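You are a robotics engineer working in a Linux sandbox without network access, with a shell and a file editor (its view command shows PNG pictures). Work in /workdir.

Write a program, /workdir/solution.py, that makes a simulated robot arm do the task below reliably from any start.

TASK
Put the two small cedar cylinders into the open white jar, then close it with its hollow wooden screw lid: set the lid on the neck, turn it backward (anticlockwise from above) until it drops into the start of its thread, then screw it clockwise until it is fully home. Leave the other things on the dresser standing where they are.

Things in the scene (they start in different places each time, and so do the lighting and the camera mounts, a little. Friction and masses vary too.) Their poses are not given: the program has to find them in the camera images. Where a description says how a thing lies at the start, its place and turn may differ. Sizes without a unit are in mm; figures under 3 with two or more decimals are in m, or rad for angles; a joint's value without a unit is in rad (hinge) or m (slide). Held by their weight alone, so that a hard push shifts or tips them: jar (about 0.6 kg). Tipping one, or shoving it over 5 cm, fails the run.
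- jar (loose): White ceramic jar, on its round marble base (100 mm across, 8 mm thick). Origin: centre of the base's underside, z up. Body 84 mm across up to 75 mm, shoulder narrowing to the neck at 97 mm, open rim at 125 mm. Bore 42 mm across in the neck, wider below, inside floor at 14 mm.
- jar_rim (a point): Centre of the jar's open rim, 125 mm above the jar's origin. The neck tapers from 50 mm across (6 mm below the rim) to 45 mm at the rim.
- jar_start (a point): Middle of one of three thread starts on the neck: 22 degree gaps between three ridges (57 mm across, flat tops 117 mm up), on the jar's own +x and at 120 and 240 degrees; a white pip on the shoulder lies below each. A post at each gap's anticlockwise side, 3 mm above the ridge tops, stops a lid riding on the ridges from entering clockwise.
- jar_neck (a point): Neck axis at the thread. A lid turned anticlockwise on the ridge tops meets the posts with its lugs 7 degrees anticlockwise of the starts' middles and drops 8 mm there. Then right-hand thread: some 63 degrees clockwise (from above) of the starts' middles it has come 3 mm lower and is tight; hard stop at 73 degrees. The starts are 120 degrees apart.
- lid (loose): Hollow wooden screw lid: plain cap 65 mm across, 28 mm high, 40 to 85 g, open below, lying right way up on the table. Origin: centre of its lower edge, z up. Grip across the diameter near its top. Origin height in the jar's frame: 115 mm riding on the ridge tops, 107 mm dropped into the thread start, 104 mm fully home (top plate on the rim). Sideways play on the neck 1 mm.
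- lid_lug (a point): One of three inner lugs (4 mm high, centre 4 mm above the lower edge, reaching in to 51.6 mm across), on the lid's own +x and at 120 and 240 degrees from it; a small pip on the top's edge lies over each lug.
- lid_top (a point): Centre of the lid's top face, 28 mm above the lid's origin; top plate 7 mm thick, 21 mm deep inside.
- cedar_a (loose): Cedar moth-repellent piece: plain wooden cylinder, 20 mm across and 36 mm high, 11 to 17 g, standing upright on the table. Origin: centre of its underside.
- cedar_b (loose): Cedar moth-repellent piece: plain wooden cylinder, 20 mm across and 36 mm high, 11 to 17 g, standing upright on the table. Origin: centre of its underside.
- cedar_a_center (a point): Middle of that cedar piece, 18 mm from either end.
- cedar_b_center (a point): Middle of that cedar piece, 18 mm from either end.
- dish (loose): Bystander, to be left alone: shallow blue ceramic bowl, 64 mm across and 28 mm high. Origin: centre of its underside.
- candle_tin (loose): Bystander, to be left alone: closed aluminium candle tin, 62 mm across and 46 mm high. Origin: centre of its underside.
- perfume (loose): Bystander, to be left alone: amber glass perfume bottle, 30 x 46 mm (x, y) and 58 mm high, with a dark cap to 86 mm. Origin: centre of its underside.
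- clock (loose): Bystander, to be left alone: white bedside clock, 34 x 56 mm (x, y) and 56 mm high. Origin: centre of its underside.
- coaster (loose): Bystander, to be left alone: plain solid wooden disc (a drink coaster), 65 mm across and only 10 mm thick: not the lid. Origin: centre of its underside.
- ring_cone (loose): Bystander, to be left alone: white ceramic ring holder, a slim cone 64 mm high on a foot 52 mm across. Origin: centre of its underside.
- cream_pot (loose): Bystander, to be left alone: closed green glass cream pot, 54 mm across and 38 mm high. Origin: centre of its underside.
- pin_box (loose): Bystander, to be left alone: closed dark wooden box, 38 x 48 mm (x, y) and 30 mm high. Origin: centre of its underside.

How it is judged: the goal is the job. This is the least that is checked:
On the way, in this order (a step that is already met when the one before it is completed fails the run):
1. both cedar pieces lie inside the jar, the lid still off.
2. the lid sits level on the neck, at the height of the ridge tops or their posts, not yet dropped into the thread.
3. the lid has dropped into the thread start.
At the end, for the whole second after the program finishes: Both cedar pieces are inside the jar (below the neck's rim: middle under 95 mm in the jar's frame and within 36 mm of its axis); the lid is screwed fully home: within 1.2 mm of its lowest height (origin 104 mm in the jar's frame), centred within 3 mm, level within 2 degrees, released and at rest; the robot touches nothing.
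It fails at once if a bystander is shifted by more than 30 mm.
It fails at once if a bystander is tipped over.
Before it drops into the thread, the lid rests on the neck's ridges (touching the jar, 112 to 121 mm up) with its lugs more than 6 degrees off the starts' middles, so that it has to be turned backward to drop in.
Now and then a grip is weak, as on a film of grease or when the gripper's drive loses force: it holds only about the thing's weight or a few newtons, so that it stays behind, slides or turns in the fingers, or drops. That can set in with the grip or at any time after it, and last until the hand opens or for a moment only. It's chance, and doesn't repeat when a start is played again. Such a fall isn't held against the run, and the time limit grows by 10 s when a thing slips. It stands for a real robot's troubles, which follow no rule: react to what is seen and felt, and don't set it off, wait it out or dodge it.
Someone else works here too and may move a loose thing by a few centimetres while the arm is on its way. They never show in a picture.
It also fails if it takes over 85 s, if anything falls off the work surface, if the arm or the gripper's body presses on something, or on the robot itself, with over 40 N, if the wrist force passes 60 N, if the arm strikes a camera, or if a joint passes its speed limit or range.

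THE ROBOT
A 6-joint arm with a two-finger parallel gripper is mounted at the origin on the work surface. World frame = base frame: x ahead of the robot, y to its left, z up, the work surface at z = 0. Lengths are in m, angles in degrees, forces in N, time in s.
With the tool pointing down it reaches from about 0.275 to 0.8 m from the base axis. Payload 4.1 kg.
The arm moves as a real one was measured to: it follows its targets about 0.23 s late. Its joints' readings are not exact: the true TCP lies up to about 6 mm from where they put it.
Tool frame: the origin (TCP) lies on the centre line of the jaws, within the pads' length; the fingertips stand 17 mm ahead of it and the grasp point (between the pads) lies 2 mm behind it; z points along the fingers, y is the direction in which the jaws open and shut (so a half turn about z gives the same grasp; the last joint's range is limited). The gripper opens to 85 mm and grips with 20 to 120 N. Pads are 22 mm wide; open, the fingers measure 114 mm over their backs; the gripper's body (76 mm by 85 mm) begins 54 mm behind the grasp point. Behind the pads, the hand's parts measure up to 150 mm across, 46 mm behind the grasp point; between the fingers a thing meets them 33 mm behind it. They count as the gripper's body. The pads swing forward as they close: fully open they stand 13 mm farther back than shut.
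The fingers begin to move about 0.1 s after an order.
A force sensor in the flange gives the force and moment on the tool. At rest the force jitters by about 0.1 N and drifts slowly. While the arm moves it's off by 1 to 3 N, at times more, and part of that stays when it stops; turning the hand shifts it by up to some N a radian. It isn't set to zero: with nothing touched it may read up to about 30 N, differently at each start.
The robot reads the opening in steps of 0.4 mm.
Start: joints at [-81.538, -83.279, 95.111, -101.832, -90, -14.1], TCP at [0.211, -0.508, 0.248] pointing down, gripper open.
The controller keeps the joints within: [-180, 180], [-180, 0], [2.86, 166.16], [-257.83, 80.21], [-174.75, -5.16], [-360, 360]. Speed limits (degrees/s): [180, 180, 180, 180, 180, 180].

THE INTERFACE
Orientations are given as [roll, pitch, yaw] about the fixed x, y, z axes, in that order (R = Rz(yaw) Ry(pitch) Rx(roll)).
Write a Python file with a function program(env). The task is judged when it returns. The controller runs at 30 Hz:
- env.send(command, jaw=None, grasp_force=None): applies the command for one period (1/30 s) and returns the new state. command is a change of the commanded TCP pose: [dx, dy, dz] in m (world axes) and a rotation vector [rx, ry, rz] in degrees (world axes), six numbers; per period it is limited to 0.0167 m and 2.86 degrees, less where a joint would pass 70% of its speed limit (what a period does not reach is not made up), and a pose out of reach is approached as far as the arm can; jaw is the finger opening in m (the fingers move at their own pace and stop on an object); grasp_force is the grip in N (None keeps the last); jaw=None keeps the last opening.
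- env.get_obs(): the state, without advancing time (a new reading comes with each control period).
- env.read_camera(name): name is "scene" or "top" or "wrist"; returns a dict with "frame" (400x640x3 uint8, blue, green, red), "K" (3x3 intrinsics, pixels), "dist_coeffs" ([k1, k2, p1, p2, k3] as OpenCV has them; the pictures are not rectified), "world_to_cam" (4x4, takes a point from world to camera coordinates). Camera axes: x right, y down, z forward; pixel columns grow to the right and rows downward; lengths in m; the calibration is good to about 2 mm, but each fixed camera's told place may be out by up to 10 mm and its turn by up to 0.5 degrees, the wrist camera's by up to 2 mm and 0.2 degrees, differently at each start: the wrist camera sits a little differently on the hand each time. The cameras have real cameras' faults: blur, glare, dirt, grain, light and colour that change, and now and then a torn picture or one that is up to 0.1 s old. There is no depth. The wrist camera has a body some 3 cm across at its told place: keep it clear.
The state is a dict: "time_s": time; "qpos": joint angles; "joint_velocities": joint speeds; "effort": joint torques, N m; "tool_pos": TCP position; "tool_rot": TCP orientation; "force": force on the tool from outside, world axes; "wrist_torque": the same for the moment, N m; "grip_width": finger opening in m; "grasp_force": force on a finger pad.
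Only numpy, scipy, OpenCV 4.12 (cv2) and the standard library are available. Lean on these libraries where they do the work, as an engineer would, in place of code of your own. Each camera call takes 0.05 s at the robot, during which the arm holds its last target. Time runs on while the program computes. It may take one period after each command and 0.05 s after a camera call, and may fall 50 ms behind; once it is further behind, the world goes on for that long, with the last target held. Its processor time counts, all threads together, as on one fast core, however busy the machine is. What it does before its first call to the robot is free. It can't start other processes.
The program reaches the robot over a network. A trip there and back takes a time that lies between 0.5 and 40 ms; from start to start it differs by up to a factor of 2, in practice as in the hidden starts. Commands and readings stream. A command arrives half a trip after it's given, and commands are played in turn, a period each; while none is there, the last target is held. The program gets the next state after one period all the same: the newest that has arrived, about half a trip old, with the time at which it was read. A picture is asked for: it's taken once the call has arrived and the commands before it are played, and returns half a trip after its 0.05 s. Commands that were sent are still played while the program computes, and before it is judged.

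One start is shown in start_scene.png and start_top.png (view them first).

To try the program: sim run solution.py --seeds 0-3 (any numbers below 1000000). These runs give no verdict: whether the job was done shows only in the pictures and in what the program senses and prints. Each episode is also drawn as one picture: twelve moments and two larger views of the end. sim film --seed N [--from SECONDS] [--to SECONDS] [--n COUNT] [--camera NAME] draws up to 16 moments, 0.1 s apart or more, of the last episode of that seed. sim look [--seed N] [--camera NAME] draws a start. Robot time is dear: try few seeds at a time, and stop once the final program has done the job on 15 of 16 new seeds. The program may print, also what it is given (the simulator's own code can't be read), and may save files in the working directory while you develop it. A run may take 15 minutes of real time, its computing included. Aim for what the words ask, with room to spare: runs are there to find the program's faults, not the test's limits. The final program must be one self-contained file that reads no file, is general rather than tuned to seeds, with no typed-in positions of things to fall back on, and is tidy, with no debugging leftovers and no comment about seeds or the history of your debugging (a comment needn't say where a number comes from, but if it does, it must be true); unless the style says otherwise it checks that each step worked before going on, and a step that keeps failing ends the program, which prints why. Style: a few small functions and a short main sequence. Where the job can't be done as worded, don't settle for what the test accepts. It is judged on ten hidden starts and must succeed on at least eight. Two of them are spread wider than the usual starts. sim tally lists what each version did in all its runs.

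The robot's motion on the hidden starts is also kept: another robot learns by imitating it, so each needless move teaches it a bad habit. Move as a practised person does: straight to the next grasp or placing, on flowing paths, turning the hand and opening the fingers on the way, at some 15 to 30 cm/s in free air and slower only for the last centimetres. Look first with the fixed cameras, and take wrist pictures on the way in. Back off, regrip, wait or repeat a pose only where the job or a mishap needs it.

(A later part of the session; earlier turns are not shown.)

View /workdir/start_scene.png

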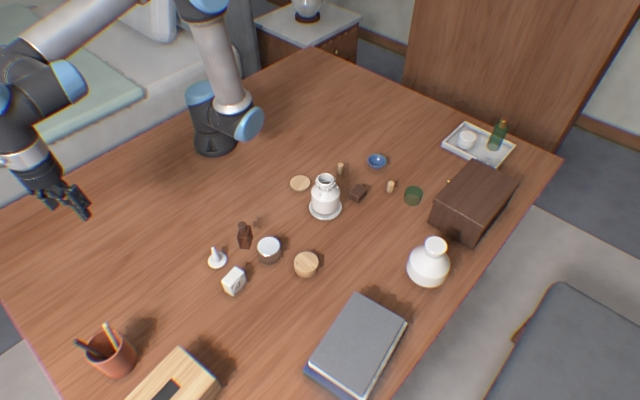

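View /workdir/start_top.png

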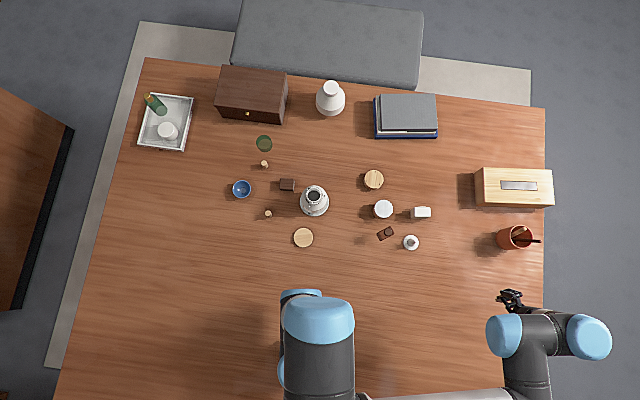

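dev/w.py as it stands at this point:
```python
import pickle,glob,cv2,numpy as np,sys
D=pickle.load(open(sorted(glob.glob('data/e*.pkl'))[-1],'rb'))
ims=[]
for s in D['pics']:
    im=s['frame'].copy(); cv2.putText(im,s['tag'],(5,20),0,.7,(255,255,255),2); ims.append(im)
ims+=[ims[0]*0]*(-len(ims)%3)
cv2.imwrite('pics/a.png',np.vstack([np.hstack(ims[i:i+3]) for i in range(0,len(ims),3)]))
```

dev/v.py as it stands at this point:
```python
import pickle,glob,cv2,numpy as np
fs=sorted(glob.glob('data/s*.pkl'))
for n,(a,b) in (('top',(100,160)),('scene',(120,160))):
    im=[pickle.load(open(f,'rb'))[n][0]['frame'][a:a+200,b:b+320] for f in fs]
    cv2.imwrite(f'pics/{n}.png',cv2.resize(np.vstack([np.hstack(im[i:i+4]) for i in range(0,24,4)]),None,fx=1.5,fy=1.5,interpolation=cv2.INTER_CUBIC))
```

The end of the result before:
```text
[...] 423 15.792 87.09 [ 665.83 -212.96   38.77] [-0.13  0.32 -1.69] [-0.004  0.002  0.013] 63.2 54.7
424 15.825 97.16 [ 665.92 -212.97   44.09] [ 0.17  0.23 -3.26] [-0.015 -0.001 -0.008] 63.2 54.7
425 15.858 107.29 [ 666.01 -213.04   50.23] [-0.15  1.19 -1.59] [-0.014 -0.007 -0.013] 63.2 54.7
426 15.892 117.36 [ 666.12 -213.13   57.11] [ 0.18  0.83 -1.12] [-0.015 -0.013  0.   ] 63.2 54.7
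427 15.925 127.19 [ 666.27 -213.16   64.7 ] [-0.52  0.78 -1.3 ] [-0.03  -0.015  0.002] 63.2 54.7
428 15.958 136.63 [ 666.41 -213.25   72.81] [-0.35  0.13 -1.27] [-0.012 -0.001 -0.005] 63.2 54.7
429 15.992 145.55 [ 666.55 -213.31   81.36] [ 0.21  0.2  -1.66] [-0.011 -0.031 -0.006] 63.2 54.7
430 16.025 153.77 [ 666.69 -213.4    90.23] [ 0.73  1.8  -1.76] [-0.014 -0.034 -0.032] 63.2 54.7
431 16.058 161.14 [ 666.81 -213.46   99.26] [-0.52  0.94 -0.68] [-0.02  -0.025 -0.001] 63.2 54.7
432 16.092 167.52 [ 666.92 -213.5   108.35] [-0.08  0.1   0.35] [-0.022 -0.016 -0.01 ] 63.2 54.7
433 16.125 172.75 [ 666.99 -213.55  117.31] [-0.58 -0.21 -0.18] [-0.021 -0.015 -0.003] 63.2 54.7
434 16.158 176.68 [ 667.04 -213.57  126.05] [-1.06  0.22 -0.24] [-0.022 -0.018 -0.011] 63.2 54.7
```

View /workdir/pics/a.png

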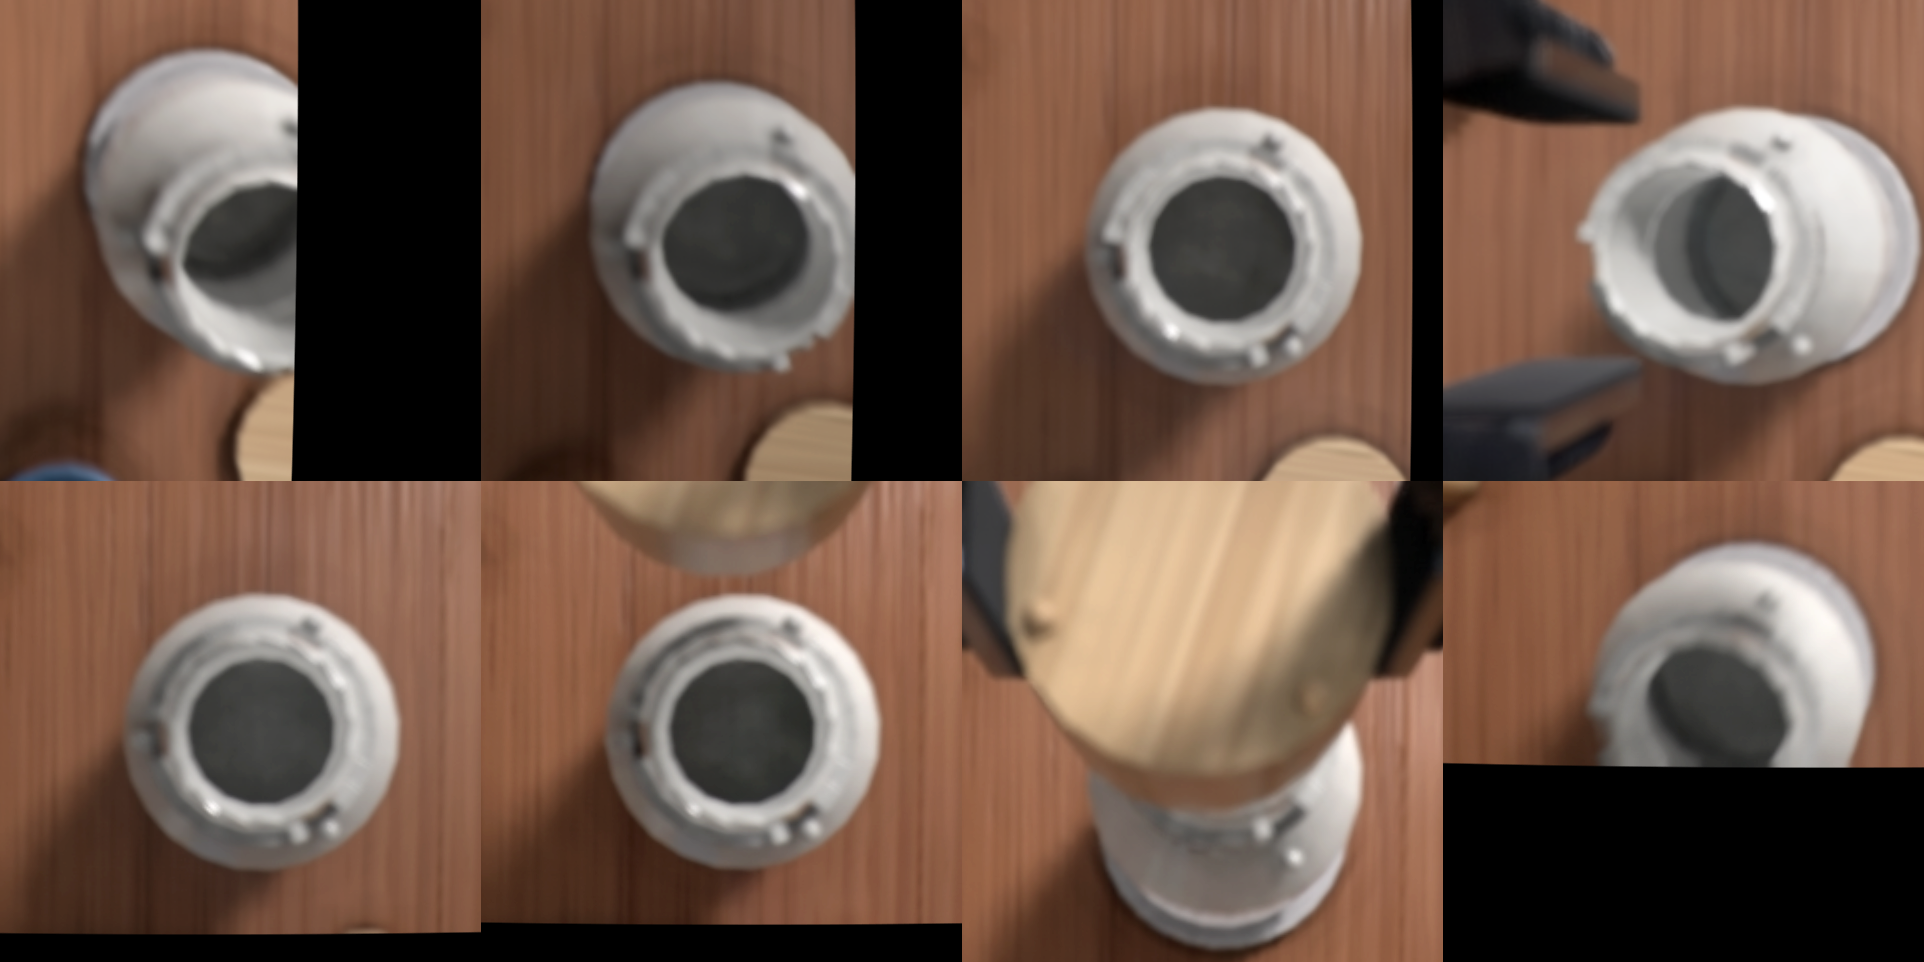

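```bash
cd /workdir; cat > dev/p1.py <<'E'
"""Put two cedar pieces into the jar and screw its lid on.

Lengths are in m, angles in degrees, forces in N. A pose is [x, y, z, yaw, tilt] of the TCP.
"""
from types import SimpleNamespace

import cv2
import numpy as np
from scipy.optimize import least_squares
from scipy.spatial.transform import Rotation

cv2.setNumThreads(1)

CEDAR_R, CEDAR_H = 0.010, 0.036
LID_R, LID_H = 0.0325, 0.028
RIM_Z = 0.125
JAR_OUTSIDE = [(0.008, 0.050), (0.075, 0.042), (0.117, 0.0285)]  # (height, radius)
JAR_BORE = [(0.097, 0.021), (RIM_Z, 0.021)]
RIDING_Z, DROPPED_Z, HOME_Z = 0.115, 0.107, 0.104  # heights of the lid's lower edge
GAP_HALF, TIGHT_TURN = 7.0, 63.0                   # lug angles from a thread start's middle
SET_DOWN_TURN = -35.0                              # lugs well on the ridges
THIRD = np.arange(0.0, 120.0, 2.0)                 # turns that three lugs or starts can tell apart

DT = 1 / 30
SPEED, ACCELERATION = 0.28, 1.1
ARC = np.array([1, 1, 1, 0.004, 0.004])  # path length that a unit of each pose entry counts for
TRAVEL_Z = 0.18
CAMERA_AHEAD = 0.065
PICTURE_AGE = 0.03


class Mishap(Exception):
    """A step did not work."""


def unit(angle):
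    angle = np.radians(angle)
    return np.stack([np.cos(angle), np.sin(angle)], axis=-1)


def heading(vector):
    return np.degrees(np.arctan2(vector[1], vector[0]))


def wrap(angle, period=360):
    return (angle + period / 2) % period - period / 2


def turned(xy, angle):
    c, s = unit(angle)
    return np.asarray(xy) @ np.array([[c, s], [-s, c]])


# ---------------------------------------------------------------- pictures

class Grid:
    """A raster of world x (columns) and y (rows)."""

    def __init__(self, centre, half, step):
        cells = np.round(np.broadcast_to(half, 2) / step).astype(int)
        self.step, self.size = step, tuple(int(n) for n in 2 * cells + 1)
        self.corner = np.asarray(centre[:2]) - cells * step
        self.xy = self.corner + step * np.dstack(np.meshgrid(*map(np.arange, self.size)))

    def distance(self, point):
        return np.linalg.norm(self.xy - point[:2], axis=2)

    def peak(self, score):
        return self.xy[np.unravel_index(np.argmax(score), score.shape)]

    def read(self, values, xy):
        cells = ((xy - self.corner) / self.step).astype(np.float32)
        return cv2.remap(values, cells, None, cv2.INTER_LINEAR, borderMode=cv2.BORDER_REPLICATE)


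DRESSER = Grid((0.50, 0.0), (0.255, 0.45), 0.003)


class Picture:
    """A calibrated picture; `offset` corrects the camera's told place."""

    def __init__(self, shot, offset=(0, 0, 0)):
        self.K, self.distortion = shot["K"], shot["dist_coeffs"]
        self.rotation = shot["world_to_cam"][:3, :3]
        self.eye = offset - self.rotation.T @ shot["world_to_cam"][:3, 3]
        frame = cv2.GaussianBlur(shot["frame"], (0, 0), 0.7)
        small = cv2.resize(frame, None, fx=0.25, fy=0.25, interpolation=cv2.INTER_AREA)
        self.backdrop = cv2.medianBlur(small, 19)
        self.colour = frame.astype(np.float32) + 8

    def contrast(self):
        """Log colour relative to the table around each pixel."""
        table = cv2.resize(self.backdrop, self.colour.shape[1::-1]).astype(np.float32) + 8
        return cv2.log(self.colour / table)

    def plan(self, image, grid, z):
        """The image resampled on a level plane, where level circles have their true size."""
        plane = np.column_stack([np.eye(3, 2) * grid.step, [*grid.corner, z] - self.eye])
        maps = cv2.initUndistortRectifyMap(self.K, self.distortion, np.linalg.inv(self.rotation @ plane),
                                           np.eye(3), grid.size, cv2.CV_32FC1)
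        return cv2.remap(image, *maps, cv2.INTER_LINEAR, borderMode=cv2.BORDER_REPLICATE)

    def sample(self, image, points):
        """The image at a two-dimensional array of world points."""
        seen = (points - self.eye).reshape(-1, 3) @ self.rotation.T
        pixels = cv2.projectPoints(seen, np.zeros(3), np.zeros(3), self.K, self.distortion)[0]
        pixels = pixels.reshape(*points.shape[:2], 2).astype(np.float32)
        return cv2.remap(image, pixels, None, cv2.INTER_LINEAR, borderMode=cv2.BORDER_REPLICATE)


def ring_mean(view, inner, outer, step, towards=None):
    """Mean of a plan view over a ring, or a sector of it, around every cell."""
    patch = Grid((0, 0), outer, step)
    radius = patch.distance(np.zeros(2))
    kernel = (radius >= inner) & (radius <= outer)
    if towards is not None:
        kernel &= patch.xy @ unit(towards) > 0.8 * radius
    return cv2.filter2D(view, -1, (kernel / kernel.sum()).astype(np.float32))


def slack(score, cells):
    return cv2.dilate(score, np.ones((2 * cells + 1,) * 2))


# ---------------------------------------------------------------- fixed cameras

def jar_score(picture, contrast):
    """How much each place looks like a white jar with a dark opening."""
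    step = DRESSER.step
    white = cv2.GaussianBlur(contrast[..., 0] - contrast[..., 2], (0, 0), 1)
    white = np.clip(white / np.percentile(picture.plan(white, DRESSER, 0.05), 98.5), 0, 0.7)
    view = picture.plan(contrast[..., 1], DRESSER, RIM_Z)
    score = ring_mean(view, 0.020, 0.028, step) - ring_mean(view, 0, 0.016, step)
    for z, r in JAR_OUTSIDE:
        view = picture.plan(white, DRESSER, z)
        score += ring_mean(view, r - 0.012, r - 0.002, step) - ring_mean(view, r + 0.002, r + 0.012, step) / 2
    return score


def wood_score(picture, contrast, z, radius, margin=0.003):
    """How much each place looks like a pale wooden patch at height z with bare table around it."""
    view = picture.plan(contrast, DRESSER, z)
    blue, green, _ = cv2.split(ring_mean(view, 0, radius - 0.002, DRESSER.step))
    around = np.sort([ring_mean(view[..., 1], radius + margin, radius + margin + 0.008, DRESSER.step, angle)
                      for angle in range(0, 360, 60)], axis=0)[3:].mean(axis=0)
    return np.minimum(green - around, green + 0.1) - 2 * np.maximum(0, blue - green - 0.08)


def best_places(score, count, spacing):
    places = []
    for _ in range(count):
        places.append((DRESSER.peak(score), score.max()))
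        score = np.where(DRESSER.distance(places[-1][0]) < spacing, -1, score)
    return places


def clutter(views, z):
    """From 0 to 1: both cameras see something other than table at this place and height."""
    seen = []
    for picture, contrast in views:
        blue, green, red = cv2.split(cv2.GaussianBlur(picture.plan(contrast, DRESSER, z), (0, 0), 1))
        seen.append(np.maximum.reduce([green / 0.3, -green / 0.6, (green - red) / 0.2, (blue - red) / 0.3]))
    return np.clip(2 * np.minimum(*seen) - 1, 0, 1)


def survey(env, fallen=False):
    """Find the jar, the lid, cedar candidates (best first) and the clutter with the fixed cameras."""
    pictures = [Picture(env.read_camera(name)) for name in ("top", "scene")]
    views = [(picture, picture.contrast()) for picture in pictures]

    scores = [jar_score(*view) for view in views]
    near = DRESSER.distance(DRESSER.peak(scores[0] + slack(scores[1], 7))) < 0.04
    sightings = [DRESSER.peak(score * near) for score in scores]
    jar = np.mean(sightings, axis=0)
    for picture, sighting in zip(pictures, sightings):
        picture.eye[:2] += jar - sighting

    def wood(z, radius, cells, margin=0.003):
        top, scene = (np.maximum(wood_score(*view, z, radius, margin), 0) for view in views)
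        scene = slack(scene, cells)
        return top + scene + np.minimum(top, scene)

    # The coaster matches the lid in all but height.
    as_lid, as_coaster = wood(LID_H, LID_R, 1), wood(0.010, LID_R, 1)
    discs = [place for place, _ in best_places(np.maximum(as_lid, as_coaster), 2, 0.05)]
    nearby = [DRESSER.distance(place) < 0.012 for place in discs]
    lid = DRESSER.peak(as_lid * max(nearby, key=lambda area: as_lid[area].max() - as_coaster[area].max()))

    as_cedar = wood(CEDAR_H, CEDAR_R, 2)
    if fallen:
        as_cedar = np.maximum(as_cedar, wood(0.015, CEDAR_R, 2, margin=0.010))
    for place, radius in [(jar, 0.05), (lid, LID_R)]:
        as_cedar[DRESSER.distance(place) < radius] = 0
    return SimpleNamespace(jar=np.r_[jar, 0], jar_turn=np.zeros(len(THIRD)), lid=lid,
                           cedars=best_places(as_cedar, 4, 0.025),
                           clutter={z: clutter(views, z) for z in (0.025, 0.05, 0.075)})


def grasp_yaw(world, listed, place, radius, opening, wish, yaws=None):
    """The yaw nearest to `wish` at which the hand stays clear of the neighbours."""
    yaws = np.arange(-200.0, 201.0, 5.0) if yaws is None else yaws
    others = DRESSER.distance(listed) > radius + 0.008
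    cost = np.abs(yaws - wish) / 600
    parts = [(0.025, 0.012, opening / 2 + 0.015), (0.05, 0.018, opening / 2 + 0.022),
             (0.075, 0.02, opening / 4 + 0.054), (0.075, 0.04, 0.043)]  # height, half width, half span
    for z, width, span in parts:
        part = np.dstack(np.meshgrid(np.linspace(-width, width, 5), np.linspace(-span, span, 15))).reshape(-1, 2)
        points = place[:2] + np.array([turned(part, yaw) for yaw in yaws])
        crowding = cv2.GaussianBlur(world.clutter[z] * others, (0, 0), 0.008 / DRESSER.step)
        cost += DRESSER.read(crowding, points).max(axis=1)
        cost += np.maximum(0, 0.06 - np.linalg.norm(points - world.jar[:2], axis=2).min(axis=1)) / 0.02
    return yaws[np.argmin(cost)]


# ---------------------------------------------------------------- wrist camera

def circles(rings, sight, hole=False):
    """Edge points [x, y, z, nx, ny] that bound a stack of level circles seen from `sight`.

    The normals point from bright to dark: outwards for a solid, inwards for a hole.
    """
    normals = unit(np.arange(0, 360, 9.0))
    edges = []
    for z, radius in rings:
        points = np.column_stack([radius * normals, np.full(len(normals), z)])
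        ray = points - sight
        visible = np.ones(len(points), bool)
        for other_z, other_radius in rings:
            if other_z != z:
                crossing = points[:, :2] + ray[:, :2] * (other_z - z) / ray[:, 2:]
                visible &= (np.linalg.norm(crossing, axis=1) < other_radius) == hole
        edges.append(np.column_stack([points, -normals if hole else normals])[visible])
    return np.vstack(edges)


def edge_votes(picture, image, edges, origin, grid):
    """Share of a model's edges that the image supports, for every place of the model on a grid."""
    border = int(np.abs(edges[:, :2]).max() / grid.step) + 2
    wider = Grid(origin, (grid.size[0] // 2 + border) * grid.step, grid.step)
    votes = np.zeros(grid.size, np.float32)
    for z in np.unique(edges[:, 2]):
        view = cv2.GaussianBlur(cv2.log(picture.plan(image, wider, origin[2] + z)), (0, 0), 0.7)
        along_y, along_x = np.gradient(view * np.float32(-1 / 0.06))
        for x, y, _, nx, ny in edges[edges[:, 2] == z].tolist():
            column, row = border + round(x / grid.step), border + round(y / grid.step)
            window = np.s_[row:row + grid.size[1], column:column + grid.size[0]]
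            fall = nx * along_x[window] + ny * along_y[window]
            across = np.abs(ny * along_x[window] - nx * along_y[window])
            votes += np.clip(fall - across, 0, 1)
    return votes / len(edges)


def fit_edges(picture, image, edges, origin, height_known):
    """Move a model onto the image's edges. Returns its origin and the share of edges that fit."""
    origin = np.array(origin, float)
    normals = np.column_stack([edges[:, 3:], np.zeros(len(edges))])
    for reach in (0.003, 0.002):
        steps = np.linspace(-reach, reach, 21)
        points = origin + edges[:, :3]
        profile = picture.sample(image, points[:, None] + steps[:, None] * normals[:, None])
        fall = -np.gradient(cv2.GaussianBlur(profile, (7, 1), 1.5), steps, axis=1)
        best = fall.argmax(axis=1)
        clear = (fall.max(axis=1) > 20 * profile.mean(axis=1)) & (best > 1) & (best < len(steps) - 2)
        ray = points - picture.eye
        slope = np.sum(normals * ray, axis=1) / ray[:, 2]
        effect = np.vstack([np.column_stack([edges[:, 3:], -slope])[clear], np.diag([0.01, 0.01, 10 if height_known else 0.02])])
        found = np.r_[steps[best][clear], 0, 0, 0]
        fit = least_squares(lambda shift: effect @ shift - 1000 * found, np.zeros(3), lambda _: effect,
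                            loss="cauchy", f_scale=0.4, xtol=1e-2)
        origin += fit.x / 1000
    return origin, np.sum(np.abs(fit.fun[:-3]) < 0.8) / len(edges)


def locate(picture, edges, guess, reach, wooden=True, height_known=False):
    """Find a model within `reach` of a guess. Returns its origin and the share of edges that fit."""
    image = np.ascontiguousarray(picture.colour[..., 1 if wooden else 0])
    grid = Grid(guess, reach, 0.0015)
    votes = edge_votes(picture, image, edges, guess, grid) - 2 * grid.distance(guess)
    if wooden:
        view = picture.plan(picture.colour, grid, guess[2] + edges[0, 2])
        blueness = cv2.blur(np.log(view[..., 0] / view[..., 1]), (7, 7))
        table = np.median(np.log((picture.backdrop[:60, :, 0] + 8.0) / (picture.backdrop[:60, :, 1] + 8.0)))
        votes -= 4 * np.maximum(0, blueness - table - 0.15)
    return fit_edges(picture, image, edges, [*grid.peak(votes), guess[2]], height_known)


def polar(picture, centre, radii, z):
    """Log brightness on level circles: a row for each radius, a column for every 2 degrees."""
    xy = np.asarray(radii)[:, None, None] * unit(np.arange(0, 360, 2.0))
    points = centre + np.dstack([xy, np.full(xy.shape[:2], z)])
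    return np.log(picture.sample(picture.colour, points).mean(axis=2))


def see_jar(picture, guess):
    sight = picture.eye - guess
    edges = np.vstack([circles(JAR_OUTSIDE, sight), circles(JAR_BORE, sight, hole=True)])
    return locate(picture, edges, guess, 0.06, wooden=False)


def see_lid(picture, guess, reach):
    return locate(picture, circles([(LID_H, LID_R)], picture.eye - guess), guess, reach)


def see_cedar(picture, guess, reach):
    return locate(picture, circles([(CEDAR_H, CEDAR_R)], picture.eye - guess), guess, reach, height_known=True)


def folded(values):
    return values.reshape(3, -1).sum(axis=0)


def bumps(band, width):
    """How much a polar band differs, at each angle, from both its sides."""
    before, after = np.roll(band, width, axis=1) - band, np.roll(band, -width, axis=1) - band
    darker, brighter = np.minimum(before, after), -np.maximum(before, after)
    size = np.maximum(np.maximum(darker, brighter), 0).mean(axis=0)
    return sum(np.roll(size, k) for k in range(-2, 3)) / 5


def lid_turn_votes(picture, lid):
    return folded(np.sqrt(bumps(polar(picture, lid, np.linspace(0.0255, 0.0295, 5), LID_H), 4)))


def jar_turn_votes(picture, jar):
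    return folded(np.sqrt(bumps(polar(picture, jar, np.linspace(0.032, 0.036, 5), 0.095), 4)))

E
cat > dev/t1.py <<'E'
import pickle,glob,sys,time
exec(open('dev/p1.py').read())
np.set_printoptions(precision=4,suppress=True,linewidth=200)
D=pickle.load(open(sorted(glob.glob('data/e*.pkl'))[-1],'rb'))
P=D['pics']
for i in (0,1,2,3,5,7):
    t=time.time();p=Picture(P[i]); print('ced',i,see_cedar(p,np.r_[D['ced'],0],.06),round(time.time()-t,3))
for i in (3,4,5,6,7,16,17):
    t=time.time();p=Picture(P[i]); j,q=see_jar(p,np.r_[D['jar'],0]); print('jar',i,j,q,THIRD[jar_turn_votes(p,j).argmax()],round(time.time()-t,3))
for i in range(9,18):
    t=time.time();p=Picture(P[i]); g=np.r_[D['lid'],0] if i<15 else P[i]['obs']['tool_pos']-[0,0,.026]
    j,q=see_lid(p,g,.06); print('lid',i,j,j-P[i]['obs']['tool_pos'],q,THIRD[lid_turn_votes(p,j).argmax()],round(time.time()-t,3))
class Env:
    def __init__(s,D): s.D=D
    def read_camera(s,n): return s.D[n][1]
ims=[]
for f in sorted(glob.glob('data/s*.pkl')):
    D=pickle.load(open(f,'rb')); t=time.time(); w=survey(Env(D)); t=time.time()-t
    print(f,w.jar,w.lid,[round(float(v),2) for _,v in w.cedars],round(t,2))
    p=Picture(D['top'][0]); im=p.plan(p.colour,DRESSER,.03)*.7
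    im[...,0]+=w.clutter[.025]*150; im[...,1]+=w.clutter[.075]*150
    im=cv2.resize(im,None,fx=1.4,fy=1.4)
    for pl,r,o in [(w.lid,LID_R,.085)]+[(c,.01,.045) for c,_ in w.cedars[:2]]:
        y=grasp_yaw(w,pl,pl,r,o,heading(w.jar[:2]-pl))
        box=pl+turned(np.array([[1,1],[1,-1],[-1,-1],[-1,1]])*[.012,o/2+.015],y)
        cv2.polylines(im,[np.int32((box-DRESSER.corner)/.003*1.4)],True,(0,0,255))
    ims.append(im)
cv2.imwrite('pics/a.png',np.vstack([np.hstack(ims[i:i+8]) for i in range(0,len(ims),8)]))
E
python3 dev/t1.py
```

View /workdir/pics/a.png

```text
ced 0 (array([ 0.4399, -0.0592,  0.    ]), np.float64(0.775)) 0.045
ced 1 (array([ 0.4394, -0.059 ,  0.    ]), np.float64(0.875)) 0.027
ced 2 (array([ 0.4399, -0.0593,  0.    ]), np.float64(0.8)) 0.028
ced 3 (array([ 0.4398, -0.0597,  0.    ]), np.float64(0.875)) 0.021
ced 5 (array([ 0.4412, -0.0611, -0.    ]), np.float64(0.675)) 0.023
ced 7 (array([ 0.4406, -0.0607, -0.    ]), np.float64(0.925)) 0.019
jar 3 [0.5593 0.0184 0.0049] 0.4578313253012048 90.0 0.036
jar 4 [0.5589 0.0181 0.0008] 0.525 58.0 0.036
jar 5 [0.5587 0.0176 0.0036] 0.675 52.0 0.033
jar 6 [0.5593 0.017  0.0032] 0.5476190476190477 52.0 0.044
jar 7 [0.5593 0.017  0.0031] 0.725 58.0 0.031
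jar 16 [0.5593 0.0171 0.0032] 0.7125 58.0 0.028
jar 17 [0.5603 0.017  0.0011] 0.5121951219512195 54.0 0.034
lid 9 [ 0.6719 -0.2118  0.006 ] [ 0.0433 -0.0562 -0.1745] 0.875 46.0 0.025
lid 10 [ 0.6723 -0.2135  0.0035] [ 0.0155 -0.015  -0.1767] 1.0 46.0 0.023
lid 11 [ 0.6721 -0.2133  0.0044] [ 0.0063 -0.0006 -0.1756] 1.0 46.0 0.025
lid 12 [ 0.6719 -0.2133  0.0045] [ 0.0059 -0.0003 -0.0867] 1.0 46.0 0.023
lid 13 [ 0.6719 -0.2135  0.0044] [ 0.0059 -0.0005 -0.0225] 0.85 44.0 0.025
lid 14 [ 0.6666 -0.2139  0.004 ] [ 0.0003 -0.0008 -0.0226] 0.875 44.0 0.024
lid 15 [ 0.6664 -0.214   0.1559] [ 0.0004 -0.0009 -0.0231] 0.925 44.0 0.025
lid 16 [ 0.5546 -0.0468  0.1527] [ 0.0006 -0.0012 -0.0223] 0.925 44.0 0.024
lid 17 [0.5538 0.0128 0.1528] [ 0.0003 -0.0013 -0.0222] 0.975 44.0 0.025
data/s000.pkl [0.6515 0.0915 0.    ] [ 0.395 -0.225] [1.03, 0.96, 0.22, 0.15] 1.5
data/s001.pkl [ 0.605  -0.0345  0.    ] [0.542 0.177] [1.28, 1.1, 0.34, 0.32] 1.59
data/s002.pkl [ 0.5285 -0.015   0.    ] [0.389 0.177] [1.36, 1.13, 0.24, 0.17] 1.58
data/s003.pkl [0.557  0.0795 0.    ] [ 0.404 -0.192] [1.34, 1.28, 0.26, 0.25] 1.64
data/s004.pkl [ 0.5825 -0.102   0.    ] [ 0.515 -0.237] [0.9, 0.75, 0.37, 0.25] 1.68
data/s005.pkl [ 0.6515 -0.0015  0.    ] [ 0.485 -0.357] [1.3, 1.25, 0.36, 0.23] 1.56
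data/s006.pkl [0.542 0.072 0.   ] [ 0.5   -0.171] [1.09, 0.92, 0.15, 0.14] 1.5
data/s007.pkl [0.626 0.141 0.   ] [ 0.629 -0.249] [1.3, 1.1, 0.32, 0.22] 1.43
data/s008.pkl [0.608  0.0555 0.    ] [ 0.449 -0.327] [1.1, 1.08, 0.29, 0.25] 2.36
data/s009.pkl [ 0.5855 -0.003   0.    ] [ 0.548 -0.198] [1.09, 0.49, 0.19, 0.17] 1.61
data/s010.pkl [ 0.542 -0.036  0.   ] [ 0.56  -0.147] [1.33, 1.19, 0.28, 0.17] 1.48
data/s011.pkl [ 0.575 -0.045  0.   ] [0.488 0.189] [0.88, 0.51, 0.34, 0.27] 1.44
data/s012.pkl [0.455  0.0825 0.    ] [0.623 0.315] [1.38, 0.92, 0.24, 0.23] 1.6
data/s013.pkl [ 0.5585 -0.0435  0.    ] [0.614 0.078] [1.49, 1.06, 0.29, 0.14] 1.47
data/s014.pkl [0.683  0.0405 0.    ] [0.503 0.192] [1.23, 1.07, 0.44, 0.34] 1.95
data/s015.pkl [ 0.533  -0.0405  0.    ] [0.446 0.372] [1.23, 0.84, 0.44, 0.14] 1.26
data/s016.pkl [ 0.575 -0.111  0.   ] [0.566 0.237] [0.94, 0.82, 0.19, 0.19] 1.44
data/s017.pkl [0.515  0.0675 0.    ] [ 0.368 -0.306] [1.18, 1.1, 0.23, 0.2] 1.94
data/s018.pkl [0.482 0.135 0.   ] [0.581 0.312] [1.01, 0.68, 0.24, 0.17] 1.61
data/s019.pkl [ 0.599  -0.0255  0.    ] [0.566 0.306] [0.92, 0.87, 0.3, 0.18] 1.66
data/s020.pkl [ 0.44  -0.042  0.   ] [0.524 0.054] [1.56, 1.02, 0.29, 0.23] 1.62
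data/s021.pkl [0.482 0.081 0.   ] [ 0.581 -0.138] [0.81, 0.76, 0.24, 0.18] 1.63
data/s022.pkl [0.554 0.015 0.   ] [ 0.668 -0.213] [1.05, 0.81, 0.23, 0.23] 1.45
data/s023.pkl [0.512 0.066 0.   ] [ 0.401 -0.243] [1.25, 1.06, 0.21, 0.19] 1.52
[ WARN:0@45.089] global loadsave.cpp:1063 imwrite_ Unsupported depth image for selected encoder is fallbacked to CV_8U.
```

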